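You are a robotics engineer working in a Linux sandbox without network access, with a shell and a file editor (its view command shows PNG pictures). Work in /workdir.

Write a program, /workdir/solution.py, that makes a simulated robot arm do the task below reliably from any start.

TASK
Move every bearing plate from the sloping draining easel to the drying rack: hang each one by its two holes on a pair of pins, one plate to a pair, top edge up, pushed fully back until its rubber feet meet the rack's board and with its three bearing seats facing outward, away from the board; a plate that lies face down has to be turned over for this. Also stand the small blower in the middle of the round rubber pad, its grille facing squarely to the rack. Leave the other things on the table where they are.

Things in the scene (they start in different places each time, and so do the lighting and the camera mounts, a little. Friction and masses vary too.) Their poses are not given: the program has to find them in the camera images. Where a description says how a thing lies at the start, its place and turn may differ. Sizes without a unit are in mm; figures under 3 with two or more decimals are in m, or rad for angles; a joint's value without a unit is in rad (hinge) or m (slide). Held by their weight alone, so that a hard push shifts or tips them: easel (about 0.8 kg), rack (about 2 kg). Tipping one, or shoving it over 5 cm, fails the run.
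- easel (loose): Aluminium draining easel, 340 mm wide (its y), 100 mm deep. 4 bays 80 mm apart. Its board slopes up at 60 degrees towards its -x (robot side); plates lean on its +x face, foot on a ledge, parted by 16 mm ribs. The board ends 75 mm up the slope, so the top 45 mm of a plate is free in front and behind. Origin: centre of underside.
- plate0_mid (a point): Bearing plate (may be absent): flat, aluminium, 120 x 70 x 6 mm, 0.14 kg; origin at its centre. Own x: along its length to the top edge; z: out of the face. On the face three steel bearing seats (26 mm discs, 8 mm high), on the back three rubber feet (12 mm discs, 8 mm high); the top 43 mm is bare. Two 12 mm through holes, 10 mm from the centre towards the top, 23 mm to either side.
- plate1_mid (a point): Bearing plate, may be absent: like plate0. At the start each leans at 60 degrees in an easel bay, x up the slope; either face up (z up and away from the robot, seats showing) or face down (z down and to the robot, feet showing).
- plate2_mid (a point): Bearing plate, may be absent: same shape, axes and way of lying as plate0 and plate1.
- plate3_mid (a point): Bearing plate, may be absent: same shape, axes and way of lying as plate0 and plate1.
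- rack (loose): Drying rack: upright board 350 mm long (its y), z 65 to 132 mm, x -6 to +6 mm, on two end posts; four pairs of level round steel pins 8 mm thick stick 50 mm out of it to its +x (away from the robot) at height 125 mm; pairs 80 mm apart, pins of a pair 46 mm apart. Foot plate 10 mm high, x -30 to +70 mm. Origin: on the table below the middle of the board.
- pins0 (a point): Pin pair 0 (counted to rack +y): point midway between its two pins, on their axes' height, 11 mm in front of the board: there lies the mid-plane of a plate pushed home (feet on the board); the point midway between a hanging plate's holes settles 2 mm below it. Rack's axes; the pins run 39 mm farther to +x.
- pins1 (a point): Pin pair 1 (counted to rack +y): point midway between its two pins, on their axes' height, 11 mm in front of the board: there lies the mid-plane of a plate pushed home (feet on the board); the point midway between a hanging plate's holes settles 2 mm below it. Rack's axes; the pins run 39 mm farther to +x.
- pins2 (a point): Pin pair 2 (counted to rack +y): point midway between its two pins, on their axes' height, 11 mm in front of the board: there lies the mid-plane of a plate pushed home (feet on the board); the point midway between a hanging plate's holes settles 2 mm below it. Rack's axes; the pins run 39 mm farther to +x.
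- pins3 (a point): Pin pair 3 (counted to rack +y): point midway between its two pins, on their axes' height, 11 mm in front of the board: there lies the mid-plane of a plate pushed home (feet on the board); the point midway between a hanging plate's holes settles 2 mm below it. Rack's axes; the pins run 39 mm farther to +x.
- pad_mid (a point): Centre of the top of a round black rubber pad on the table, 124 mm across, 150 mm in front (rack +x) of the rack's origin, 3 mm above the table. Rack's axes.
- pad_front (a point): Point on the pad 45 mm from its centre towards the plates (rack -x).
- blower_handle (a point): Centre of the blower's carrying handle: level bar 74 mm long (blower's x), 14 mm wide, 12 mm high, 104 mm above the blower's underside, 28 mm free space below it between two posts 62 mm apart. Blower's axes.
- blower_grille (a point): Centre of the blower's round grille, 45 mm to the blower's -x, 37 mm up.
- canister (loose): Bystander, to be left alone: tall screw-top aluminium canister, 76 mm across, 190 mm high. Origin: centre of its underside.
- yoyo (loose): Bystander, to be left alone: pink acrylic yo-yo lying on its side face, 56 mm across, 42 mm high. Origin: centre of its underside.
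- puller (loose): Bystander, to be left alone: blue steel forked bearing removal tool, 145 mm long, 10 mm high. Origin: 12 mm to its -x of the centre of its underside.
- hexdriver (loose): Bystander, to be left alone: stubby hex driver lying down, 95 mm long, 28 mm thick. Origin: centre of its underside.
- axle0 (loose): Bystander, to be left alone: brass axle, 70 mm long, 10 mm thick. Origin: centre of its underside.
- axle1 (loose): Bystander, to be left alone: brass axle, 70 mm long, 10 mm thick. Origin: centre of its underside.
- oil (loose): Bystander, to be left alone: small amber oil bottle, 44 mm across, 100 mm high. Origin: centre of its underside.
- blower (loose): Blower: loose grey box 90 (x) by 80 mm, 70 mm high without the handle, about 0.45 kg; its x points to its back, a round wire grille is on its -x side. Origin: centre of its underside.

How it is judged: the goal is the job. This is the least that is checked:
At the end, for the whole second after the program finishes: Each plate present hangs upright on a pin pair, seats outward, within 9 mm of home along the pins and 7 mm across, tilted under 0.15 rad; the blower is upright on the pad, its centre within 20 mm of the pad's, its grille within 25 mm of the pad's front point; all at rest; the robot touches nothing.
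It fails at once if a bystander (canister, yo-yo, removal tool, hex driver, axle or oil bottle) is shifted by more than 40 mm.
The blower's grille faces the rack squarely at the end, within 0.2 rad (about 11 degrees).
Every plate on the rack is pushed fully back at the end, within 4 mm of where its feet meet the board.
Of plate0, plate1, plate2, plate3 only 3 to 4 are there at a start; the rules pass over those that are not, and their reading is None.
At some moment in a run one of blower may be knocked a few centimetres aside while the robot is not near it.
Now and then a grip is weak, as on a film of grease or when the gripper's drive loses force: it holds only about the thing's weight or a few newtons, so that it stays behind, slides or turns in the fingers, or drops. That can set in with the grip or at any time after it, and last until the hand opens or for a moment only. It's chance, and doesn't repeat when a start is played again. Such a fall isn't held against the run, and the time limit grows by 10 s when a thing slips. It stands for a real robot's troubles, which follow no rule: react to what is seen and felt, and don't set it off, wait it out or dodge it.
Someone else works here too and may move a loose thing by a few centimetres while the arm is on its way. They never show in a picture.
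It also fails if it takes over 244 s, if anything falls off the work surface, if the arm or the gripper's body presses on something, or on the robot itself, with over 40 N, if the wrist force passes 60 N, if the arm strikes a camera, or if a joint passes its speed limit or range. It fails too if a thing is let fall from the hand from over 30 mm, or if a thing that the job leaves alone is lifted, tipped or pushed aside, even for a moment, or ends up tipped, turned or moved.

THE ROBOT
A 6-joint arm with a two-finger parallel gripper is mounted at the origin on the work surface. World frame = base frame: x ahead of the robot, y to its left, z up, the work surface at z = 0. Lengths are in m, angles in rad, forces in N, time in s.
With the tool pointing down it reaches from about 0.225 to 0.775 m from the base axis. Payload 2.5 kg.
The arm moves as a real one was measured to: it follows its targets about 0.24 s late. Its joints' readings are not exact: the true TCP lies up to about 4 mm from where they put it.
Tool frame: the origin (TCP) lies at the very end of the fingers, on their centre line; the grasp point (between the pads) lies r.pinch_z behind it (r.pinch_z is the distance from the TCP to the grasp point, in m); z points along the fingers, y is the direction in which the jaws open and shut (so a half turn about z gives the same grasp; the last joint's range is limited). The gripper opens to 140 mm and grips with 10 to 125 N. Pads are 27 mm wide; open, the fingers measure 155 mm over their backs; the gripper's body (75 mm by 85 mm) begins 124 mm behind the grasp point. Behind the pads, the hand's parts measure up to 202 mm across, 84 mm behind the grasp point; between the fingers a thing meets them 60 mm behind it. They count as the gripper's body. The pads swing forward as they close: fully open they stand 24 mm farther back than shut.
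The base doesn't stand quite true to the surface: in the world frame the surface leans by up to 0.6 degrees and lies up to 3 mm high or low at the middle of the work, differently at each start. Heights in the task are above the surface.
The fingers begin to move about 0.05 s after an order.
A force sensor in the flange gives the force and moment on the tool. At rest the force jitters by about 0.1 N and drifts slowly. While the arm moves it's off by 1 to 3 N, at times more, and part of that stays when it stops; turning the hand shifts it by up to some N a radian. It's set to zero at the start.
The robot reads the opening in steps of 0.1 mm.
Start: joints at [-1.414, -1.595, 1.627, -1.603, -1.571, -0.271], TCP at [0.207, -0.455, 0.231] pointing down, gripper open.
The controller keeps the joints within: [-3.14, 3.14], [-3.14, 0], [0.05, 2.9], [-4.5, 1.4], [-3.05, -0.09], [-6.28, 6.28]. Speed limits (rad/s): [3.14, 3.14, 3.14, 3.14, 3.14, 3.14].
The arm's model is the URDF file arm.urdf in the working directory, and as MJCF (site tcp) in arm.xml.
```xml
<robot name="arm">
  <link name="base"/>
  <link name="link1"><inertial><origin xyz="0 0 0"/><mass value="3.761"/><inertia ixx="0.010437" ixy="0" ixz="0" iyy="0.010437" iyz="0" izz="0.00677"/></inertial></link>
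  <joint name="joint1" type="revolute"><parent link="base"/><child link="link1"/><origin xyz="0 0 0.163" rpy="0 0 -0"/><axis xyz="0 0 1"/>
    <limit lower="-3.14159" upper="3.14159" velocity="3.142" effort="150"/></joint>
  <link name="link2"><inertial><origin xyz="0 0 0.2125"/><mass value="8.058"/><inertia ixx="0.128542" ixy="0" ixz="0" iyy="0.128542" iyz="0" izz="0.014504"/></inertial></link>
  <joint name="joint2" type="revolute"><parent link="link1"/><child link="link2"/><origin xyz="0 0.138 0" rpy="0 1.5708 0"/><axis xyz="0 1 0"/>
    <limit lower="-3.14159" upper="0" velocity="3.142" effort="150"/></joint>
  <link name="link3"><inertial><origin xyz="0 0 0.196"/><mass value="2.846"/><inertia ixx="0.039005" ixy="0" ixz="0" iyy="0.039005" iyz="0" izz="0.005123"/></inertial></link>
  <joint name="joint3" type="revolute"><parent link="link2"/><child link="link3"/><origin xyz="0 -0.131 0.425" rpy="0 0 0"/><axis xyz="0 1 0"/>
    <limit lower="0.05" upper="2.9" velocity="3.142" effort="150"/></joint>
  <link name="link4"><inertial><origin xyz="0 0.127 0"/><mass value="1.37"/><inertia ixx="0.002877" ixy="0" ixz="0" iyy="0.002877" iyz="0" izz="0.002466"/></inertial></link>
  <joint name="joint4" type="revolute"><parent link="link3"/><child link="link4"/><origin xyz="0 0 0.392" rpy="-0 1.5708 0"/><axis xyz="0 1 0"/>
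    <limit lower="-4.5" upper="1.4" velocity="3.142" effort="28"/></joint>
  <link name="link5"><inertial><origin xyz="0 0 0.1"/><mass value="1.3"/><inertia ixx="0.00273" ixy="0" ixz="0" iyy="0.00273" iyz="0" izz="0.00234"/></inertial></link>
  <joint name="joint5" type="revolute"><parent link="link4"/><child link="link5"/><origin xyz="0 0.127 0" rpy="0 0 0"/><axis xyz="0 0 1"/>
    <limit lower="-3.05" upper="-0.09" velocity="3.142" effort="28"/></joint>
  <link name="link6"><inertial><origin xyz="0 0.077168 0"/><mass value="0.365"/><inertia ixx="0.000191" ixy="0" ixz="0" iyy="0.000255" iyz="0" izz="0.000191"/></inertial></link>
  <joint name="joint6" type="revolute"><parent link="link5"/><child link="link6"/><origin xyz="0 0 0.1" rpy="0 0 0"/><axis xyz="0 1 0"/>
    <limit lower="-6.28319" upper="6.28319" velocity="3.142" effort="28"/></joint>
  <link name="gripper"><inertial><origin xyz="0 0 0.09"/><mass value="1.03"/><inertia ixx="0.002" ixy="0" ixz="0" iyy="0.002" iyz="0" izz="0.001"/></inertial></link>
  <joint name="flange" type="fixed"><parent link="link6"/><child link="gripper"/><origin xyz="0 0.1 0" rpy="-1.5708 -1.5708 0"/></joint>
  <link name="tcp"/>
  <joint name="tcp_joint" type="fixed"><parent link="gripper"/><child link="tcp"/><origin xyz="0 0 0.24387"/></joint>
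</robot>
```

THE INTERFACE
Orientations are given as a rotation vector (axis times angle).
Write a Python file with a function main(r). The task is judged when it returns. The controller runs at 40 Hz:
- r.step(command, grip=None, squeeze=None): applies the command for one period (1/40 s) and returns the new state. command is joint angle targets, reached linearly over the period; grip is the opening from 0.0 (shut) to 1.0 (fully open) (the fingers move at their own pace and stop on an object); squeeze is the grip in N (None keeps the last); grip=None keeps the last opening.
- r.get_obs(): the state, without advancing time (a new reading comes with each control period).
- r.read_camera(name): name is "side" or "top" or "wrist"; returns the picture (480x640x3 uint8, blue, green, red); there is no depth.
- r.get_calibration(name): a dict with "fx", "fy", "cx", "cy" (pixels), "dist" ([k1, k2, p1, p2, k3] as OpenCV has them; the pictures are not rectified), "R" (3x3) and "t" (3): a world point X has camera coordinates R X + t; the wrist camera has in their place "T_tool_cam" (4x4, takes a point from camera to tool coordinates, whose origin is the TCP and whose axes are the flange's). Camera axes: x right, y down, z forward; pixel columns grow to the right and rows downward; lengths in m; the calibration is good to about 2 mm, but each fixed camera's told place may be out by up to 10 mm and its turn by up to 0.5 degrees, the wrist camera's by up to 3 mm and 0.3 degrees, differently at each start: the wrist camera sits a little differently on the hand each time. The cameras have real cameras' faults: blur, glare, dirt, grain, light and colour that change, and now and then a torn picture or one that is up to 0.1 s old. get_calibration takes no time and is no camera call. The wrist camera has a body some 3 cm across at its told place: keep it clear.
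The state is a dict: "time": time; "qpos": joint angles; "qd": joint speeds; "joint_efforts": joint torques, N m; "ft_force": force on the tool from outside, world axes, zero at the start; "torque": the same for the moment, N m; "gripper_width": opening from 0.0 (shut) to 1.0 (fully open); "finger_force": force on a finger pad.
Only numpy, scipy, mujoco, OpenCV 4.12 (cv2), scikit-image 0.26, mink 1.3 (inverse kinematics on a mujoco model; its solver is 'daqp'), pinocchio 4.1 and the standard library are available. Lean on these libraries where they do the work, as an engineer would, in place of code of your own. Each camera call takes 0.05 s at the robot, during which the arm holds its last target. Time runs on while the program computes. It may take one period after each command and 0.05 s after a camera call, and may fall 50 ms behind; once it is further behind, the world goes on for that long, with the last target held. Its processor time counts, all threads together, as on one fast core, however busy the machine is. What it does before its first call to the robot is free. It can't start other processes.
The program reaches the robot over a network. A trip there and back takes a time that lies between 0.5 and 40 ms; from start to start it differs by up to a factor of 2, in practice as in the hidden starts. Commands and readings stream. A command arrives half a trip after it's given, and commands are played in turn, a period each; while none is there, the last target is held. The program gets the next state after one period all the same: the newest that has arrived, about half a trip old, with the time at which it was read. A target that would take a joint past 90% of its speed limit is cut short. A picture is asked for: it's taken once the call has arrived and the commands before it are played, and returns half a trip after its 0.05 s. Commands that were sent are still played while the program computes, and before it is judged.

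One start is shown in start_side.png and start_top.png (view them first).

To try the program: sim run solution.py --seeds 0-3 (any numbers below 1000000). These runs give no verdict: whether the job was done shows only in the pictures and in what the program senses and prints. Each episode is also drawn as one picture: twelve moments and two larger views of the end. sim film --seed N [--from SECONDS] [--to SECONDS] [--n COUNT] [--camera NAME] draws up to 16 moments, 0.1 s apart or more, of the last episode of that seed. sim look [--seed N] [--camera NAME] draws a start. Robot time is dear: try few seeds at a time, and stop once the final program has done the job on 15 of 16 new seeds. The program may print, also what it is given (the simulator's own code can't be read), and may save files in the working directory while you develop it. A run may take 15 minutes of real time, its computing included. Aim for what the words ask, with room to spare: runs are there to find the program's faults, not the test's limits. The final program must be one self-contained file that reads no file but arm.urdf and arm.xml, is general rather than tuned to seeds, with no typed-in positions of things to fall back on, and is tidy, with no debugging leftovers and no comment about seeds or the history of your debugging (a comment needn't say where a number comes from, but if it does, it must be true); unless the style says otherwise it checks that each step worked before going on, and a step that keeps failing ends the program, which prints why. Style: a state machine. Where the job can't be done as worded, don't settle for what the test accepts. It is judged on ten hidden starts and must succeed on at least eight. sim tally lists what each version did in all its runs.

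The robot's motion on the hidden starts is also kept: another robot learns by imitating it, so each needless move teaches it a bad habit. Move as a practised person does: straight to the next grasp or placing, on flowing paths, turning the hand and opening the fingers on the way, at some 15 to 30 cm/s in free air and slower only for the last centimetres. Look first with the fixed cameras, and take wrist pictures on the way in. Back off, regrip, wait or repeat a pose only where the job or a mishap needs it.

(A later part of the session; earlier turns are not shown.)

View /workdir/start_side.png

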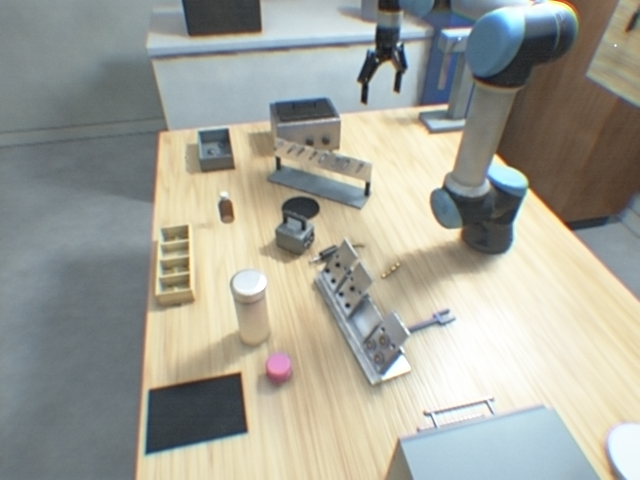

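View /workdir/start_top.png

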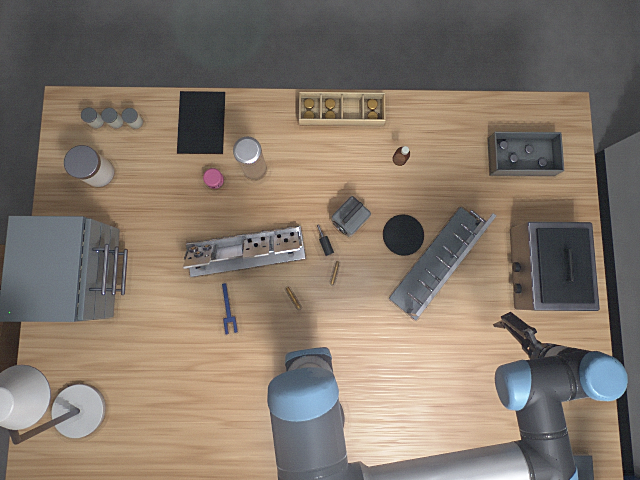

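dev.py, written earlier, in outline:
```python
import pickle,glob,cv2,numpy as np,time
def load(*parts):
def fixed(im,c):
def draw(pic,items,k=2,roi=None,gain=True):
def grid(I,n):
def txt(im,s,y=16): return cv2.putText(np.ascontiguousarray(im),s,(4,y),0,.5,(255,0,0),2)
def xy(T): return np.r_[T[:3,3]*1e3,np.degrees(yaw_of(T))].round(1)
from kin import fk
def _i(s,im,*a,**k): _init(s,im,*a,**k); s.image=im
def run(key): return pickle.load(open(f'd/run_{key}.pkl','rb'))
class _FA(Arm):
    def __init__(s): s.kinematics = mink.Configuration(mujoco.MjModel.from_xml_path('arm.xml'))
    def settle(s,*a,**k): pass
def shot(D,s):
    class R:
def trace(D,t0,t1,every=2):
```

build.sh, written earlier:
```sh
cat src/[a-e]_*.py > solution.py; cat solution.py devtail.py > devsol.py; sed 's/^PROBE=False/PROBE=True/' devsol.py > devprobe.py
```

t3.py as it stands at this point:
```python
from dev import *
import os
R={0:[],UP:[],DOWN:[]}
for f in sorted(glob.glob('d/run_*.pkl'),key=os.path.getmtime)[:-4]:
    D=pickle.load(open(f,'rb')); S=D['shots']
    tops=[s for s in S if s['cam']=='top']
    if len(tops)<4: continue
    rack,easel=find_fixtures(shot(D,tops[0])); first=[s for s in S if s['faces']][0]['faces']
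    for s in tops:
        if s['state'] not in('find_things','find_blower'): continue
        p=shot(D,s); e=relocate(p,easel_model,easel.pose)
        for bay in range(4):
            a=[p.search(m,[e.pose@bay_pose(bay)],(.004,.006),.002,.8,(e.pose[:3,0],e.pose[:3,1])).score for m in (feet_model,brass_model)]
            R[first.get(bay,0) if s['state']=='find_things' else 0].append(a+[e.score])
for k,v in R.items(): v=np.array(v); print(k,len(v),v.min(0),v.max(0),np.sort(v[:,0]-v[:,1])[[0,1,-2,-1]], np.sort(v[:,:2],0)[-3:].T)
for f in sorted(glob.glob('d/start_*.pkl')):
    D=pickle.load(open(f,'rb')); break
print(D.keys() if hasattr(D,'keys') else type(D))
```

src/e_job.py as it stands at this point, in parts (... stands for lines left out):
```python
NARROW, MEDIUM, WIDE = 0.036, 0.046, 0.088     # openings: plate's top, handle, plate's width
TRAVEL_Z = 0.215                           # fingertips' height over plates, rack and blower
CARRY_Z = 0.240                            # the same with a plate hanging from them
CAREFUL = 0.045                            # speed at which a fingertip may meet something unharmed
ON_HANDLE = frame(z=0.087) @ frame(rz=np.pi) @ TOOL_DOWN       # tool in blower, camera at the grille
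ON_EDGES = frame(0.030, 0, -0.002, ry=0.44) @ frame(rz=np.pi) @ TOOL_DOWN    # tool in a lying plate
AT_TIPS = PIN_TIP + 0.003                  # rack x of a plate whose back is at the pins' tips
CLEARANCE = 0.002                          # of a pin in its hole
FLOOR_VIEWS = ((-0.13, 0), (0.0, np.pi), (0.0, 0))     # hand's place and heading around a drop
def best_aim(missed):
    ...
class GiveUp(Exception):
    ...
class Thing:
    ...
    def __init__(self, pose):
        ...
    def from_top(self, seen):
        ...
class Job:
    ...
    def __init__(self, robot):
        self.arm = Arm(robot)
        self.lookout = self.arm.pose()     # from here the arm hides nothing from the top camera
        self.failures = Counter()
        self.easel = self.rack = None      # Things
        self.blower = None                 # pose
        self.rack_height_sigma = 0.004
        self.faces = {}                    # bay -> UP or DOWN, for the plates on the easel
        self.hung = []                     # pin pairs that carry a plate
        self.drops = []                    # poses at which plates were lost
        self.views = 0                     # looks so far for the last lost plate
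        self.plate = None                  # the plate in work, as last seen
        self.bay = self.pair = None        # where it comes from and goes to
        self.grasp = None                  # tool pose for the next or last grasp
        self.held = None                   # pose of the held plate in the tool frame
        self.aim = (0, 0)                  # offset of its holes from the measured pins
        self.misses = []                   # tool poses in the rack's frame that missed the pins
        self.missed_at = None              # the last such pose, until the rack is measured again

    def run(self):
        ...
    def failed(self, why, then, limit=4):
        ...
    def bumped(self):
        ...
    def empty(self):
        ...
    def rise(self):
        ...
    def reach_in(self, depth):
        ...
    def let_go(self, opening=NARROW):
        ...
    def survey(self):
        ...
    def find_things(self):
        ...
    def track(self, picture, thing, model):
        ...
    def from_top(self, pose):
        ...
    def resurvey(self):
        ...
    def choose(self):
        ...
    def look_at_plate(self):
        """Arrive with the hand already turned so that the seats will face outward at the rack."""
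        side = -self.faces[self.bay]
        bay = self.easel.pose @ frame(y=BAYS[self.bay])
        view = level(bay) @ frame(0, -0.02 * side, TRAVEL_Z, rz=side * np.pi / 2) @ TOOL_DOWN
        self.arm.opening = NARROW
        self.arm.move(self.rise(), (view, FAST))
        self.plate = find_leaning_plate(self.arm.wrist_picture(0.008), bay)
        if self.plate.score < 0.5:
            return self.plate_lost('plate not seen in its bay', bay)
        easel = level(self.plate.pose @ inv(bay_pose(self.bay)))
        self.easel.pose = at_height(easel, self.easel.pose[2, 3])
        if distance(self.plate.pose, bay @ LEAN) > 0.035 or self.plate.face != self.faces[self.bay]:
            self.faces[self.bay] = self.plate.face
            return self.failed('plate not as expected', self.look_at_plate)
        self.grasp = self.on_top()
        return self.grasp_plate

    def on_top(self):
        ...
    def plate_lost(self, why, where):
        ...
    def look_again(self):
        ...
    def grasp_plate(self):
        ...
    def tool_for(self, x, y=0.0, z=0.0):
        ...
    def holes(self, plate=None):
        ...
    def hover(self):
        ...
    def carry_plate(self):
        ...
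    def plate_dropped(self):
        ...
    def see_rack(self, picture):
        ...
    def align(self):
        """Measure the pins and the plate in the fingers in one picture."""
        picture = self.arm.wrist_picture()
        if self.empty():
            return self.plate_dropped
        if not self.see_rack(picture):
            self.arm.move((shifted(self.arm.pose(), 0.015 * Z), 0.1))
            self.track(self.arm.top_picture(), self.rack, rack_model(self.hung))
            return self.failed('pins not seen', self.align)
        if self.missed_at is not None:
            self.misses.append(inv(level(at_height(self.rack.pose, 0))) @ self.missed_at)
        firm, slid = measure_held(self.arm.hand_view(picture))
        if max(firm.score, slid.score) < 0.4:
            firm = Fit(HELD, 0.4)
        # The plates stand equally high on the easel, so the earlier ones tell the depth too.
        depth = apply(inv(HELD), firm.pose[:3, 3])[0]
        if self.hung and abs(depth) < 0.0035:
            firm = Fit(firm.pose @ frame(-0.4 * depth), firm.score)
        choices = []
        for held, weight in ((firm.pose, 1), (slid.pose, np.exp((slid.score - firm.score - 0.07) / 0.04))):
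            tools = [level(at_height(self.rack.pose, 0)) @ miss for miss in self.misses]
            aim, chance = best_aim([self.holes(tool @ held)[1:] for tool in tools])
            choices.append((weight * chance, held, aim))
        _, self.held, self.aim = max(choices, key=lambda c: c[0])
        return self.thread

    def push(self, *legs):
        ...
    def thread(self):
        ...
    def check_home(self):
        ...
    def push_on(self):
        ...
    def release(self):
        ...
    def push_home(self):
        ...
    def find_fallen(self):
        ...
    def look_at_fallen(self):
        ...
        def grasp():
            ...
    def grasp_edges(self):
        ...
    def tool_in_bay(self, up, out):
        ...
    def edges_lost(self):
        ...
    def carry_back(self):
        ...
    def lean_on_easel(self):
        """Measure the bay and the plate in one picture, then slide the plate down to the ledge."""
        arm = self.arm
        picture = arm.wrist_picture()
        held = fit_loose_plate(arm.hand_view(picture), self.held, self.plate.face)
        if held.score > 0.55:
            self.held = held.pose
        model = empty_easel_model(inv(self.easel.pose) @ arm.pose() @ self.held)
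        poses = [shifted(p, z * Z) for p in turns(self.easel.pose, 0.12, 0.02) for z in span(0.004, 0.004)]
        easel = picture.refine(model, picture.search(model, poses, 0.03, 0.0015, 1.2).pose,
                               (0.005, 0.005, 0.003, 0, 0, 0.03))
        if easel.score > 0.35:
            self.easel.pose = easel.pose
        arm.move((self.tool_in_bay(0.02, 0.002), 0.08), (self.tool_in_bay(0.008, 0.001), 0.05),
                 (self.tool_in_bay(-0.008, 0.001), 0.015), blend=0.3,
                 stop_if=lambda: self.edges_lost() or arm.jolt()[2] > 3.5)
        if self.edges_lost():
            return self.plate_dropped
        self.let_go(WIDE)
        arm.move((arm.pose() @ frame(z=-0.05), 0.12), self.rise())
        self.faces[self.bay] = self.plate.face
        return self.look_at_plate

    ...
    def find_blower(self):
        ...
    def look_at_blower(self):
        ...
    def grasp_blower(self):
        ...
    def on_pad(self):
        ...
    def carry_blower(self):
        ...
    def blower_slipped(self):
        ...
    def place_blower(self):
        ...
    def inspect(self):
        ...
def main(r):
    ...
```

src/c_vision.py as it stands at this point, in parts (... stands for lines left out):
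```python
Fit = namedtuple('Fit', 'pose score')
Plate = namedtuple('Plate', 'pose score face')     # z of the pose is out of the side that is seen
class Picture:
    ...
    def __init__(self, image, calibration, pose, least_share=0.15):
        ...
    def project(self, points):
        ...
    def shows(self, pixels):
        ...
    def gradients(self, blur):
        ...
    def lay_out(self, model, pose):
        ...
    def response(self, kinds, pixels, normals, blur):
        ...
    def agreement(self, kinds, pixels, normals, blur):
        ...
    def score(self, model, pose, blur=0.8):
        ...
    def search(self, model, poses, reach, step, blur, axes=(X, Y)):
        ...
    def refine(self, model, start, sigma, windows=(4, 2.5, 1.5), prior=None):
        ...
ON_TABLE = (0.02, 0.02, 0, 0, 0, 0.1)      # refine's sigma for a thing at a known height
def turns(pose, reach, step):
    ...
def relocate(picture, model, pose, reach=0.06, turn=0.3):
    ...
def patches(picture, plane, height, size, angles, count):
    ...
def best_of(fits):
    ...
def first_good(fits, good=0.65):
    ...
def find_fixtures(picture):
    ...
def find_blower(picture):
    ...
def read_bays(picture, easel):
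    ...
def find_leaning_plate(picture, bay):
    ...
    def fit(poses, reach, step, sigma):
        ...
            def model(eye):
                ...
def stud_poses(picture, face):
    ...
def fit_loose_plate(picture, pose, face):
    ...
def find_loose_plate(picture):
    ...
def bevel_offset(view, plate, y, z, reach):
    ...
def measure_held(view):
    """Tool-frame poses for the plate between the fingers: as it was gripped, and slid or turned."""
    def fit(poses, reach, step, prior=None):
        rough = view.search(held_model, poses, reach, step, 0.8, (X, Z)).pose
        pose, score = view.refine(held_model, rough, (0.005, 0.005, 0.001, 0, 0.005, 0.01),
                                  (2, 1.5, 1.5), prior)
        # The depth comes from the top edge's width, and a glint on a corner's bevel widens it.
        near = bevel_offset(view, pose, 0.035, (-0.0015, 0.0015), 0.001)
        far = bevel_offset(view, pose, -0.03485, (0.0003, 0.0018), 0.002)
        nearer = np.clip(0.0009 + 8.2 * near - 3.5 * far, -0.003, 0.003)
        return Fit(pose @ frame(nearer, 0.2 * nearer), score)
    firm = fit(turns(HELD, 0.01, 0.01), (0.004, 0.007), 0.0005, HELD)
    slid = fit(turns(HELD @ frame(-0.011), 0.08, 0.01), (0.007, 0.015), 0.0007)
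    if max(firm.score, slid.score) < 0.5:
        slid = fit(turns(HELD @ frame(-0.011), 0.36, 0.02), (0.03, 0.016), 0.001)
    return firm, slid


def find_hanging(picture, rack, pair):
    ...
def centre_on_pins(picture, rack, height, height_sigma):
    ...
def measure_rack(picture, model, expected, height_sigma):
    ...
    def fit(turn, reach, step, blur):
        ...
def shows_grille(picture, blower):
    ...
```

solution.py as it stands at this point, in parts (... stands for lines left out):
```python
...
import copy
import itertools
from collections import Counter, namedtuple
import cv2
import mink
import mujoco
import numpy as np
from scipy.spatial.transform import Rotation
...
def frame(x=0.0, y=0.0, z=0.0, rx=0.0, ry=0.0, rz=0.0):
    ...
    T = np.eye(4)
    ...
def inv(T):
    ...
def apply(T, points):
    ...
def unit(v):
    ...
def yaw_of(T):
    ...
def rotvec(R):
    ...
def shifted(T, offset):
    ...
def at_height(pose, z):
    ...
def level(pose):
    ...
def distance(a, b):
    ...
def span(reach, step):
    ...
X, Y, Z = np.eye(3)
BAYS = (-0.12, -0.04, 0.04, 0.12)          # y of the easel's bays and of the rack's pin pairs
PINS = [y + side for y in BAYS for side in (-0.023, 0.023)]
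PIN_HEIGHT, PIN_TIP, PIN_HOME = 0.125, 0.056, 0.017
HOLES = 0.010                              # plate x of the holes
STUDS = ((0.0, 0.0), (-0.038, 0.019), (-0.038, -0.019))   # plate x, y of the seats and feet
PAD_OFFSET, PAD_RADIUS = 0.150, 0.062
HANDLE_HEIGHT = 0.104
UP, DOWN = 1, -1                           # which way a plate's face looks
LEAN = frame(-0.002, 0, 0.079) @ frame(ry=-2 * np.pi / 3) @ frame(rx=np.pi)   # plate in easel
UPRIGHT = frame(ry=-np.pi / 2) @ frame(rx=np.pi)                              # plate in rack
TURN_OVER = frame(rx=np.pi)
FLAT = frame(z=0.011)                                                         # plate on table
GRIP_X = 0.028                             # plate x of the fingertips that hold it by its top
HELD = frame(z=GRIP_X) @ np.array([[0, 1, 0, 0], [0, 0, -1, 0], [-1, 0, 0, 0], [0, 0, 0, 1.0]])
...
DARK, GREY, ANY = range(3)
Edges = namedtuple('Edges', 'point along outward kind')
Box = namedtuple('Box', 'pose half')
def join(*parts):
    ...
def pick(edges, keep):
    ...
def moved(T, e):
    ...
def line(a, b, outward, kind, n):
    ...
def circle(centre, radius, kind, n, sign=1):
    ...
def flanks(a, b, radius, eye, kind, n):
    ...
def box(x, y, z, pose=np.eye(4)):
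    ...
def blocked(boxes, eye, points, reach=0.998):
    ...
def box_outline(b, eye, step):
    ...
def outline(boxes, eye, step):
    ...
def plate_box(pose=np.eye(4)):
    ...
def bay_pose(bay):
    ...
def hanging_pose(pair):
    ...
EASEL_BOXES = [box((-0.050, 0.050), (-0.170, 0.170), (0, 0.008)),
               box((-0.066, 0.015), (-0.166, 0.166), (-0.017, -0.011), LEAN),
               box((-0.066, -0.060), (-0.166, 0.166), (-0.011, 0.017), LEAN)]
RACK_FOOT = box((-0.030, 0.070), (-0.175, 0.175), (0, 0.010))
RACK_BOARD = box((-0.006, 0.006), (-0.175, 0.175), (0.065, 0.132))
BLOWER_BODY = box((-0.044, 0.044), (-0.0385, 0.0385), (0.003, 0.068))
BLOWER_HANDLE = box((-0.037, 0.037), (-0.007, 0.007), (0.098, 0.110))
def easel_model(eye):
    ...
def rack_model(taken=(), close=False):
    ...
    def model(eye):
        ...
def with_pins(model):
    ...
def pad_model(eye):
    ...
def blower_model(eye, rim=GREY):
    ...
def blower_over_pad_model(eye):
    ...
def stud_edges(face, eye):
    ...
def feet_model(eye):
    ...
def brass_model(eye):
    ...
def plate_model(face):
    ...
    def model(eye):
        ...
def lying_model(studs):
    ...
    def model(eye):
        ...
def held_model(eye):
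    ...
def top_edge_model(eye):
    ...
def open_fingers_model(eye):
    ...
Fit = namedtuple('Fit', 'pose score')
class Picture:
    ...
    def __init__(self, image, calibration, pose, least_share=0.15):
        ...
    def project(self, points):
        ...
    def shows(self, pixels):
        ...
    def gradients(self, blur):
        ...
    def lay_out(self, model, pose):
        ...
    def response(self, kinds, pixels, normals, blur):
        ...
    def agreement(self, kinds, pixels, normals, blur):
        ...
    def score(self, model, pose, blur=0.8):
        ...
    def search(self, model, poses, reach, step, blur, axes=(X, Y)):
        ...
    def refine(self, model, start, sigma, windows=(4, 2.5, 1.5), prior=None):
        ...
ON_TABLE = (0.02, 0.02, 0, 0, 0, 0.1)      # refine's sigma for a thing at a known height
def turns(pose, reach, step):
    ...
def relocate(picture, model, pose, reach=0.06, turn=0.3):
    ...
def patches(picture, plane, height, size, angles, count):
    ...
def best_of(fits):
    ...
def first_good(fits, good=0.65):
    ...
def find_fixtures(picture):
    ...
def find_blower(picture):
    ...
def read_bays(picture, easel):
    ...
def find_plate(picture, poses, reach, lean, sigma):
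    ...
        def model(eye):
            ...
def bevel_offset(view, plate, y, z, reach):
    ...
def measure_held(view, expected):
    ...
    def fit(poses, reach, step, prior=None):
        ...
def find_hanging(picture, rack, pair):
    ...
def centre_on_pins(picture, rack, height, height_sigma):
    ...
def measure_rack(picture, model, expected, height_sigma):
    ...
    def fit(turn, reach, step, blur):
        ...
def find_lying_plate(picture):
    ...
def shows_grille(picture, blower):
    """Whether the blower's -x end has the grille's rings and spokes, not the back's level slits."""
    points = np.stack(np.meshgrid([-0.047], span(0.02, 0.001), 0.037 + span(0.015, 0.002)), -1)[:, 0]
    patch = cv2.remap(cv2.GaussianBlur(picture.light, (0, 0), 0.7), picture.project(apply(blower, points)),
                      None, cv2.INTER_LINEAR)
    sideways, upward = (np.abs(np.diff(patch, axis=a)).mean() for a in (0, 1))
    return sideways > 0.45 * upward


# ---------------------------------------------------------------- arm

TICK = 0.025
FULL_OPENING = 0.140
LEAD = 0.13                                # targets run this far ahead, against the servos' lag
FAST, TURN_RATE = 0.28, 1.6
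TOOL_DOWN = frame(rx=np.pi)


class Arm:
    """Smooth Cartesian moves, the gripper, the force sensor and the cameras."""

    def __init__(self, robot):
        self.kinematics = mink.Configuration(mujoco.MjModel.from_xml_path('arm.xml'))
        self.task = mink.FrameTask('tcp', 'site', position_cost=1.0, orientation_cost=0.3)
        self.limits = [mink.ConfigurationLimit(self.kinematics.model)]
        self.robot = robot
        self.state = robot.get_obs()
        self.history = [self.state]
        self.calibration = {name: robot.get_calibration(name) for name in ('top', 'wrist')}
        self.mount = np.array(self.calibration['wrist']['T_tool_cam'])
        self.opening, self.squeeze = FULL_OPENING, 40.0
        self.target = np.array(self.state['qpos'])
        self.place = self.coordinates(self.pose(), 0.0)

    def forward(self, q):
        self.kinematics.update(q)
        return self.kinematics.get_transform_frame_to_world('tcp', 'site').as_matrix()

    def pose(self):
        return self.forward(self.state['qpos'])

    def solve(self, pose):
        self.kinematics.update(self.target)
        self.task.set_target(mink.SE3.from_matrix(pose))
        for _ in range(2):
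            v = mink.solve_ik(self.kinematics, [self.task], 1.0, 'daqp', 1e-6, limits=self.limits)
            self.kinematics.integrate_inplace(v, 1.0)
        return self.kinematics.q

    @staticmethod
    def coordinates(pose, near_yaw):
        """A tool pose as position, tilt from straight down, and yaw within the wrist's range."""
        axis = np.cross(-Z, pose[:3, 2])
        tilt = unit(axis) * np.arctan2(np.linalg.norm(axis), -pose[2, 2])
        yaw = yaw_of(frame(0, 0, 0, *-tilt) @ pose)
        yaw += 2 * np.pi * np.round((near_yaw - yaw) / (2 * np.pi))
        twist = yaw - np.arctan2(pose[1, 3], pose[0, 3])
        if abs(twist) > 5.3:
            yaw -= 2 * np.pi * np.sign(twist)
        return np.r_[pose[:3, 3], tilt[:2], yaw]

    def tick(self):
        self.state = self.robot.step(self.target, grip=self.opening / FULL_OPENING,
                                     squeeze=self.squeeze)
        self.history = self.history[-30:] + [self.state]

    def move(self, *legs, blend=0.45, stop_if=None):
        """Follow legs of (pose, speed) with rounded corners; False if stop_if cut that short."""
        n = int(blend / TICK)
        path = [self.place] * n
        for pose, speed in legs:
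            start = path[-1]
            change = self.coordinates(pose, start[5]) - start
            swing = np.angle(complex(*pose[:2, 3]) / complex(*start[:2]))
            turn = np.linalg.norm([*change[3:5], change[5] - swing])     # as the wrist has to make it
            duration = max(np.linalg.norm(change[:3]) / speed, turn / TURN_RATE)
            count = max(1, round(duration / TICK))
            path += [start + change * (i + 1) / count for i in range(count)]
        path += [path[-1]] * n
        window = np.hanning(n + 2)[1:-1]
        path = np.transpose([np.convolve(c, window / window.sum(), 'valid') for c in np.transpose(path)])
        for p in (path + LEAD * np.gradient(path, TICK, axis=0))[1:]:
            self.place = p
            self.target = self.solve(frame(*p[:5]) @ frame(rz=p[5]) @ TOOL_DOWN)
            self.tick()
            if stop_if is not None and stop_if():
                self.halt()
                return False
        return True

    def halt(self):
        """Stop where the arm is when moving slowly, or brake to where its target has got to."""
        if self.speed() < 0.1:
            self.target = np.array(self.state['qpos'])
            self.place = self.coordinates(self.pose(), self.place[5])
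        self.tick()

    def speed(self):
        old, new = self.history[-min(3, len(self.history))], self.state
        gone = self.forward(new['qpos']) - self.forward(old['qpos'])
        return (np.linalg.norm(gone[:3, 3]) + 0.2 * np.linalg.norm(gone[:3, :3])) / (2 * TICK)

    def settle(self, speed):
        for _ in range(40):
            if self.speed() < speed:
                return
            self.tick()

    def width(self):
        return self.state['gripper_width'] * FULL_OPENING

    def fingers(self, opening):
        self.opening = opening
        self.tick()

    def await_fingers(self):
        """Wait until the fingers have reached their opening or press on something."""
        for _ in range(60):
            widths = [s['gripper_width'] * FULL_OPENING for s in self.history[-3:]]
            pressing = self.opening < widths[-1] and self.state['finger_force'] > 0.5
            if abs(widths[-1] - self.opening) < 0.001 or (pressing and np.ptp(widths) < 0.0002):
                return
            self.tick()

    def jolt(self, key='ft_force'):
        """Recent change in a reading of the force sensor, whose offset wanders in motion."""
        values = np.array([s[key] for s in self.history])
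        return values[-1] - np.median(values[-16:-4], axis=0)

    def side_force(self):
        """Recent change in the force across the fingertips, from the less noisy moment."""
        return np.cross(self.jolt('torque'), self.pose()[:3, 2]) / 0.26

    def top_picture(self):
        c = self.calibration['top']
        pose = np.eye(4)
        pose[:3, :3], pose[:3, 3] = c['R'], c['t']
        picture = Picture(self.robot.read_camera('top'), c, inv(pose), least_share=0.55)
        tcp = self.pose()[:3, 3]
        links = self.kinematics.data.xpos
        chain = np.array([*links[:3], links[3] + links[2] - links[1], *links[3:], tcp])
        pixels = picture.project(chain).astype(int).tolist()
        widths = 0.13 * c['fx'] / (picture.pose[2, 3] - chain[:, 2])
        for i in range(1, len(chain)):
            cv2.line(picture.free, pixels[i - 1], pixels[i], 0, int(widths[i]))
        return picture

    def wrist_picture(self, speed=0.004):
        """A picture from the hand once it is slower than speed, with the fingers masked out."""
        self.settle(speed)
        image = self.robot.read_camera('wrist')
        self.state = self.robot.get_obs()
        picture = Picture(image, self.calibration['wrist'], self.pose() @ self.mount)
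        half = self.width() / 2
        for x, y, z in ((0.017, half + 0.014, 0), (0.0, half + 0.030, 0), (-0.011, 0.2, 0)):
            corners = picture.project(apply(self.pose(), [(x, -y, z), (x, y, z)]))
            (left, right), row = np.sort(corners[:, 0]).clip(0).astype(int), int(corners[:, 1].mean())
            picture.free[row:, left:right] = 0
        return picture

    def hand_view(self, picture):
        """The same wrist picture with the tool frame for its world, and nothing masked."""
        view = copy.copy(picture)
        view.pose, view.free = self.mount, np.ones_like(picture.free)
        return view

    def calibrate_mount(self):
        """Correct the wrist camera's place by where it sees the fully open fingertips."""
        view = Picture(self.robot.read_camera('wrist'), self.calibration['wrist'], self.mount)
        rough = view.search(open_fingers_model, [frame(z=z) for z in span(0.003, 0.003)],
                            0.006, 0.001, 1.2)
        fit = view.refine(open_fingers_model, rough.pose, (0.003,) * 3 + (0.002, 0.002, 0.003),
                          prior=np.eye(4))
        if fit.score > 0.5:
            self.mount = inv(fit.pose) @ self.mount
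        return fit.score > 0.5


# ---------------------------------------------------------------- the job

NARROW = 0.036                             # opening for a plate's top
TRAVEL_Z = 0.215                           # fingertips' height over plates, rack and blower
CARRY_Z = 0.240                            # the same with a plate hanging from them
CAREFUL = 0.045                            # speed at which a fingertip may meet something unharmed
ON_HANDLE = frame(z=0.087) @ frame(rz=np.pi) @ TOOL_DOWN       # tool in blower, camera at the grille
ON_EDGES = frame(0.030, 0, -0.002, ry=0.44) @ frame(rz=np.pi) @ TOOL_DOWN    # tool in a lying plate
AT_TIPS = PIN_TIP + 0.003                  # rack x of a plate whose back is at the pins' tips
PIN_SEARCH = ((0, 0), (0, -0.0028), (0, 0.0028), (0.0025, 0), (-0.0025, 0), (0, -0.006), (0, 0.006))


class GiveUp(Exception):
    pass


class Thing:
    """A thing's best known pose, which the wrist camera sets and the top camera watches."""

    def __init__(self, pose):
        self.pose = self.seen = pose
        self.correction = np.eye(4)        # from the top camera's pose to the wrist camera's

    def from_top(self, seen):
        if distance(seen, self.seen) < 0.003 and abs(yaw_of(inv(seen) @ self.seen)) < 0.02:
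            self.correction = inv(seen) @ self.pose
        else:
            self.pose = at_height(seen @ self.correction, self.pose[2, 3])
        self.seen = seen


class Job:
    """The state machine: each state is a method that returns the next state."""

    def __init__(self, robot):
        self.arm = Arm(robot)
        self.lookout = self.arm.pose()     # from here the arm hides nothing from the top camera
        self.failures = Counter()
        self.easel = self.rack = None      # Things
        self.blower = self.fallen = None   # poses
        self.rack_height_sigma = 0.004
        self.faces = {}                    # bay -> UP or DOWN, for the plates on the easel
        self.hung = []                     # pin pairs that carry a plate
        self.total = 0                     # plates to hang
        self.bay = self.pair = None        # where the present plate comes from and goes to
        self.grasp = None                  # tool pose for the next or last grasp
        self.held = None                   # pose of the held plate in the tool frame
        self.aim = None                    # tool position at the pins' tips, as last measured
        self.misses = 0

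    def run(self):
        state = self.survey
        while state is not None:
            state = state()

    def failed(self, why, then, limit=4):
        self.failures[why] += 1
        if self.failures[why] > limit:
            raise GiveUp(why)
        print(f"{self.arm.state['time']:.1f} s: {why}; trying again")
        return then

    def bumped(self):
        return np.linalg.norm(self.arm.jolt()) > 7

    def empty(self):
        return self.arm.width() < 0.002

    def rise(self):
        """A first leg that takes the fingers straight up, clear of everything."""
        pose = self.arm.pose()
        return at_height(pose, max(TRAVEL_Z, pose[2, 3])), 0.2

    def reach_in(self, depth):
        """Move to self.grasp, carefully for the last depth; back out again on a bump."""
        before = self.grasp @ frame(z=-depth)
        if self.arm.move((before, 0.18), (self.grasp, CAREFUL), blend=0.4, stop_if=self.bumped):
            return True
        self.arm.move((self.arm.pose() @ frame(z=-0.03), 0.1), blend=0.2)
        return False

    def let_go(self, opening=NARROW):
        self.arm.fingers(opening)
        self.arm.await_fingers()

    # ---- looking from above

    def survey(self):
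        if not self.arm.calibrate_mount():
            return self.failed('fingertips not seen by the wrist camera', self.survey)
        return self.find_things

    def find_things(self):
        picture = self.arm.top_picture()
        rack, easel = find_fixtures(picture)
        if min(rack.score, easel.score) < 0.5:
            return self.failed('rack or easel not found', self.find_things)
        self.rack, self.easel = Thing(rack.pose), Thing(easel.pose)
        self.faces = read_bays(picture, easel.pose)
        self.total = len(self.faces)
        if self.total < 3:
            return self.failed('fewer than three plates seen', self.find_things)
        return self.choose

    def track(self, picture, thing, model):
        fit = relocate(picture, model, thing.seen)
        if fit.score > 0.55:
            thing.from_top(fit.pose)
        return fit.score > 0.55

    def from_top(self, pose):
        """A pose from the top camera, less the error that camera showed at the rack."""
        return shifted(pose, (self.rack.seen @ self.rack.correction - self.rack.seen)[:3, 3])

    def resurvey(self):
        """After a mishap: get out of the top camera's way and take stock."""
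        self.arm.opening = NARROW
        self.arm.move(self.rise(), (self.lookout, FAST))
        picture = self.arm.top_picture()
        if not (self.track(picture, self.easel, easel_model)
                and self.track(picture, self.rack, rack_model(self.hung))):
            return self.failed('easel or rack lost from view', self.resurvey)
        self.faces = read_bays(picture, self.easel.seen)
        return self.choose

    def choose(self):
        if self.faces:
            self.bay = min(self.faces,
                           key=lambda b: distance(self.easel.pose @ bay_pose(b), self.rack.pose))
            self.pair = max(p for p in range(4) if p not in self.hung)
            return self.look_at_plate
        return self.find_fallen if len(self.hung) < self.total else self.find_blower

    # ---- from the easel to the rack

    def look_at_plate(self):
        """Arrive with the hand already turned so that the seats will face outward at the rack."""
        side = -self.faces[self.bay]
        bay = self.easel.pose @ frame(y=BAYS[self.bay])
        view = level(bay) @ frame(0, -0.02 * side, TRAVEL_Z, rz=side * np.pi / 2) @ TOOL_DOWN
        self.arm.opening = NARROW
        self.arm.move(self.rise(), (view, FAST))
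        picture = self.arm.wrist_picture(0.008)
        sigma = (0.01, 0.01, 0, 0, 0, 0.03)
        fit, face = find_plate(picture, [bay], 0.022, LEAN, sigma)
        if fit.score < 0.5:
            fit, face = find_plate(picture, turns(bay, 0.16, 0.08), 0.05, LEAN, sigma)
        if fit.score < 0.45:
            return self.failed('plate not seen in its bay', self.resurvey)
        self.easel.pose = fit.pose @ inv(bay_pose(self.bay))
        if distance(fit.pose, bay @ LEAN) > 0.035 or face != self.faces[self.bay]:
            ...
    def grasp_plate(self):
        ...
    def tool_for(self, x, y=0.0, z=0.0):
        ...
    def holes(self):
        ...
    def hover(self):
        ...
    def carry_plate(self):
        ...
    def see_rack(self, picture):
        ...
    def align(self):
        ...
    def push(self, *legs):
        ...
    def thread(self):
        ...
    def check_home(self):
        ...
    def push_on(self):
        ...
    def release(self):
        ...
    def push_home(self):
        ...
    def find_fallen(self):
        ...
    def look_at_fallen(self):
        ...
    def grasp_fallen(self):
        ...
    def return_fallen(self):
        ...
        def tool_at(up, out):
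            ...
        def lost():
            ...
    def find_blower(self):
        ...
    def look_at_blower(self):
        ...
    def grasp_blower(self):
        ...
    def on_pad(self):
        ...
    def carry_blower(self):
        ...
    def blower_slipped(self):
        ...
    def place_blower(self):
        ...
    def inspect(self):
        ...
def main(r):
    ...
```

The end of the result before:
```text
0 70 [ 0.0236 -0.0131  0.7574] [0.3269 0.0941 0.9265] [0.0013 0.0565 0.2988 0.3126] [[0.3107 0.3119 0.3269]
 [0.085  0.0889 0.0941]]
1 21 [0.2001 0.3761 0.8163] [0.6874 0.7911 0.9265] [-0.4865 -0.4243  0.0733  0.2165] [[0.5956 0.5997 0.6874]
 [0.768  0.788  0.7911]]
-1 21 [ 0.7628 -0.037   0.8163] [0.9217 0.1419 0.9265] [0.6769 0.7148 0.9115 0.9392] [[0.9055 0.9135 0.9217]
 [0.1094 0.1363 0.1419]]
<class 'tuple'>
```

```bash
cd /workdir; cat > t3.py <<'E'
from dev import *
V=[]
for f in sorted(glob.glob('d/start_*.pkl')):
    D=pickle.load(open(f,'rb'))
    cal=[d for d in D if isinstance(d,dict) and 'top' in d and isinstance(d['top'],dict)][0]; ims=[d for d in D if isinstance(d,dict) and 'top' in d and not isinstance(d['top'],dict)][0]['top']
    ims=ims if isinstance(ims,list) else [ims]
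    for im in ims:
        p=fixed(im,cal['top']); p.least_share=.55; r,e=find_fixtures(p)
        if min(r.score,e.score)<.7: print(f,r.score,e.score)
        for bay in range(4): V.append([p.search(m,[e.pose@bay_pose(bay)],(.004,.006),.002,.8,(e.pose[:3,0],e.pose[:3,1])).score for m in (feet_model,brass_model)])
V=np.array(V); im=np.full((600,600,3),255,np.uint8)
for a,b in V: cv2.circle(im,(int(a*550),int(550-b*550)),3,(0,0,0))
for t in np.arange(0,1,.1): cv2.putText(im,'%.1f'%t,(int(t*550),595),0,.4,0); cv2.putText(im,'%.1f'%t,(0,int(550-t*550)),0,.4,0)
cv2.imwrite('v.png',im)
E
python3 t3.py
```

View /workdir/v.png

```text
d/start_1799214600063686058.pkl 0.6147363185882568 0.8241708278656006
```

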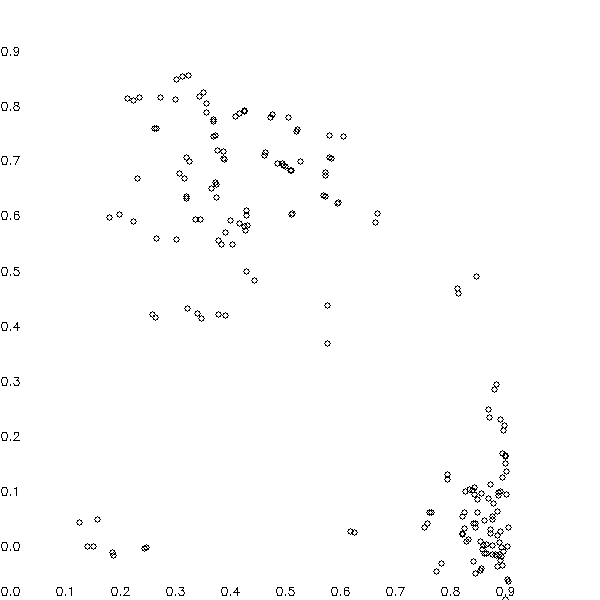

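```bash
cd /workdir; cat > ed.py <<'E'
def sub(f,a,b):
    s=open(f).read(); assert s.count(a)==1,(f,a,s.count(a)); open(f,'w').write(s.replace(a,b))
def between(f,a,b,new):
    s=open(f).read(); i=s.index(a); j=s.index(b,i); open(f,'w').write(s[:i]+new+s[j:])
A,B,C,D,E='src/a_head.py','src/b_models.py','src/c_vision.py','src/d_arm.py','src/e_job.py'
E
python3 - <<'E'
from ed import *
between(E,"    def choose(","    # ---- from the easel",'''    def choose(self):
        if len(self.hung) == len(BAYS):
            return self.find_blower
        self.pair = max(p for p in range(4) if p not in self.hung)
        self.held, self.views = None, 0
        if not self.faces:
            return self.find_fallen if self.drops else self.check_easel
        self.bay = min(self.faces, key=lambda b: distance(self.easel.pose @ bay_pose(b), self.rack.pose))
        return self.look_at_plate

    def check_easel(self):
        picture = self.arm.top_picture()
        if self.track(picture, self.easel, easel_model):
            self.faces = read_bays(picture, self.easel.seen)
        if self.faces:
            return self.failed('a plate is still on the easel', self.choose, 2)
        if len(self.hung) < 3:
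            raise GiveUp('a plate is missing')
        return self.find_blower

''')
sub(E,"""        if self.plate.score < 0.5:
            return self.plate_lost('plate not seen in its bay', bay)
""","""        if self.plate.score < 0.5 and self.held is not None:
            return self.plate_lost('plate has fallen out of its bay', bay)
        if self.plate.score < 0.5:
            del self.faces[self.bay]
            return self.failed('plate not seen in its bay', self.choose)
""")
between(E,"        if self.missed_at is not None:","        firm, slid",'''        ground = level(at_height(self.rack.pose, 0))
        if self.stopped is not None and abs(self.holes(self.stopped @ self.held)[0] - AT_TIPS) < 0.005:
            self.misses.append(inv(ground) @ self.stopped)
''')
between(E,"            tools = [level(","            choices.append","            aim, chance = best_aim([self.holes(ground @ miss @ held)[1:] for miss in self.misses])\n")
s=open(E).read().replace("missed_at = None              # the last such pose, until the rack is measured again","stopped = None                # tool pose at which the last try ended").replace("missed_at","stopped"); open(E,'w').write(s)
between(E,"        poses = [shifted(p, z * Z)","        if easel.score","""        rough = picture.search(model, turns(self.easel.pose, 0.1, 0.02), 0.03, 0.0015, 1.2)
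        easel = picture.refine(model, rough.pose, (0.005, 0.005, 0.003, 0, 0, 0.03))
""")
E
sh build.sh; python3 -m pyflakes solution.py 2>/dev/null; sim run devdrop.py --seeds 17-20 > out.txt 2>&1; grep -E "^seed|peaks|trying|GIVE|Done|key|Error|DROP|loose|fallen|edges|easel|carry_back" out.txt
```

```text
seed 17: ran (89.78 s, 2.86 s of it while the program computed)
  peaks (forces smoothed over 0.04 s; joint_speed as a share of its limit): {'wrist_N': 18.36, 'joint_speed': 0.76}; upsets: ['blower knocked at 18.7 s']
    6.1 s: plate stayed behind; trying again
    13.9 s: plate missed the pins; trying again
    15.2 s: plate missed the pins; trying again
       DROPPED at [0.52 0.19 0.24]
    23.4 s: plate slipped from the fingers; trying again
    44.4 s: plate missed the pins; trying again
    45.8 s: plate missed the pins; trying again
    47.9 find_fallen w=35.7 f=0 
          find_loose_plate 0.40 -1 [506.9  50.4 126.5 -21.5] up [-0.88  0.18  0.44]
    50.4 find_fallen w=36.0 f=0 
          find_loose_plate 0.48 -1 [471.8 320.   83.2 -67. ] up [0.08 0.99 0.07]
    53.5 find_fallen w=36.0 f=0 
          find_loose_plate 0.76 -1 [583.1 259.2  32.8  58.5] up [-0.38  0.13  0.92]
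    56.8 look_at_fallen w=36.0 f=0 
    59.7 grasp_edges w=88.0 f=0 
    63.0 carry_back w=66.2 f=40 
    66.5 lean_on_easel w=66.1 f=41 
    Done: 4 plates hung, blower on its pad.
    key 439107
seed 18: stopped at 53.99 s: the force at the wrist passed 60 N (53.99 s, 2.57 s of it while the program computed)
  peaks (forces smoothed over 0.04 s; joint_speed as a share of its limit): {'wrist_N': 60.32, 'joint_speed': 0.7}; upsets: ['rack was moved 35 mm at 12.7 s', 'blower knocked at 19.4 s']
    6.2 s: plate stayed behind; trying again
    13.5 s: plate missed the pins; trying again
       DROPPED at [0.55 0.09 0.24]
    22.1 s: plate slipped from the fingers; trying again
    41.5 find_fallen w=35.7 f=0 
          find_loose_plate 0.37 -1 [ 463.9 -169.6  -11.8  -44.1] up [-0.38 -0.26  0.89]
    43.4 find_fallen w=36.0 f=0 
          find_loose_plate 0.38 -1 [ 430.6 -154.3  -26.  -171.8] up [-0.83  0.34  0.43]
    46.8 find_fallen w=36.0 f=0 
          find_loose_plate 0.90 -1 [688.8 149.1  11.2 -66.9] up [-0.02  0.05  1.  ]
    50.0 look_at_fallen w=36.0 f=0 
    52.5 grasp_edges w=88.0 f=0 
seed 19: stopped at 70.89 s: the force at the wrist passed 60 N (70.89 s, 3.73 s of it while the program computed)
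  peaks (forces smoothed over 0.04 s; joint_speed as a share of its limit): {'wrist_N': 61.04, 'joint_speed': 0.67}; upsets: ['blower knocked at 7.5 s']
    6.6 s: plate stayed behind; trying again
       DROPPED at [0.41 0.3  0.23]
    21.1 s: plate slipped from the fingers; trying again
    31.9 find_fallen w=35.5 f=0 
          find_loose_plate 0.43 1 [ 426.8  -79.4  109.1 -156.6] up [1.   0.02 0.02]
    34.3 find_fallen w=36.0 f=0 
          find_loose_plate 0.35 -1 [411.4 147.7 125.  -79.9] up [-0.86  0.12  0.5 ]
    37.9 find_fallen w=36.0 f=0 
          find_loose_plate 0.94 1 [ 544.7  293.1   12.3 -156.2] up [-0.  0.  1.]
    41.0 look_at_fallen w=36.0 f=0 
    42.5 grasp_edges w=88.0 f=0 
    46.6 carry_back w=67.5 f=43 
    49.4 lean_on_easel w=67.5 f=43 
    62.3 check_easel w=35.5 f=0 
    62.3 s: blower not found; trying again
    65.2 s: blower not found; trying again
seed 20: ran (79.79 s, 2.15 s of it while the program computed)
  peaks (forces smoothed over 0.04 s; joint_speed as a share of its limit): {'wrist_N': 20.66, 'joint_speed': 0.62}; upsets: ['rack was moved 26 mm at 7.2 s']
    15.7 s: plate stayed behind; trying again
       DROPPED at [ 0.49 -0.03  0.23]
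    32.0 s: plate slipped from the fingers; trying again
    42.9 find_fallen w=35.7 f=0 
          find_loose_plate 0.92 1 [ 483.4 -127.7   10.3  -80.2] up [-0.   -0.03  1.  ]
    45.0 look_at_fallen w=36.0 f=0 
    47.8 grasp_edges w=88.0 f=0 
    51.8 carry_back w=67.4 f=44 
    55.4 lean_on_easel w=67.3 f=41 
    Done: 4 plates hung, blower on its pad.
    key 685970
seed 17 drawn, picture: /workdir/pics/film_55_17.png
seed 18 drawn, picture: /workdir/pics/film_55_18.png
seed 19 drawn, picture: /workdir/pics/film_55_19.png
seed 20 drawn, picture: /workdir/pics/film_55_20.png
```

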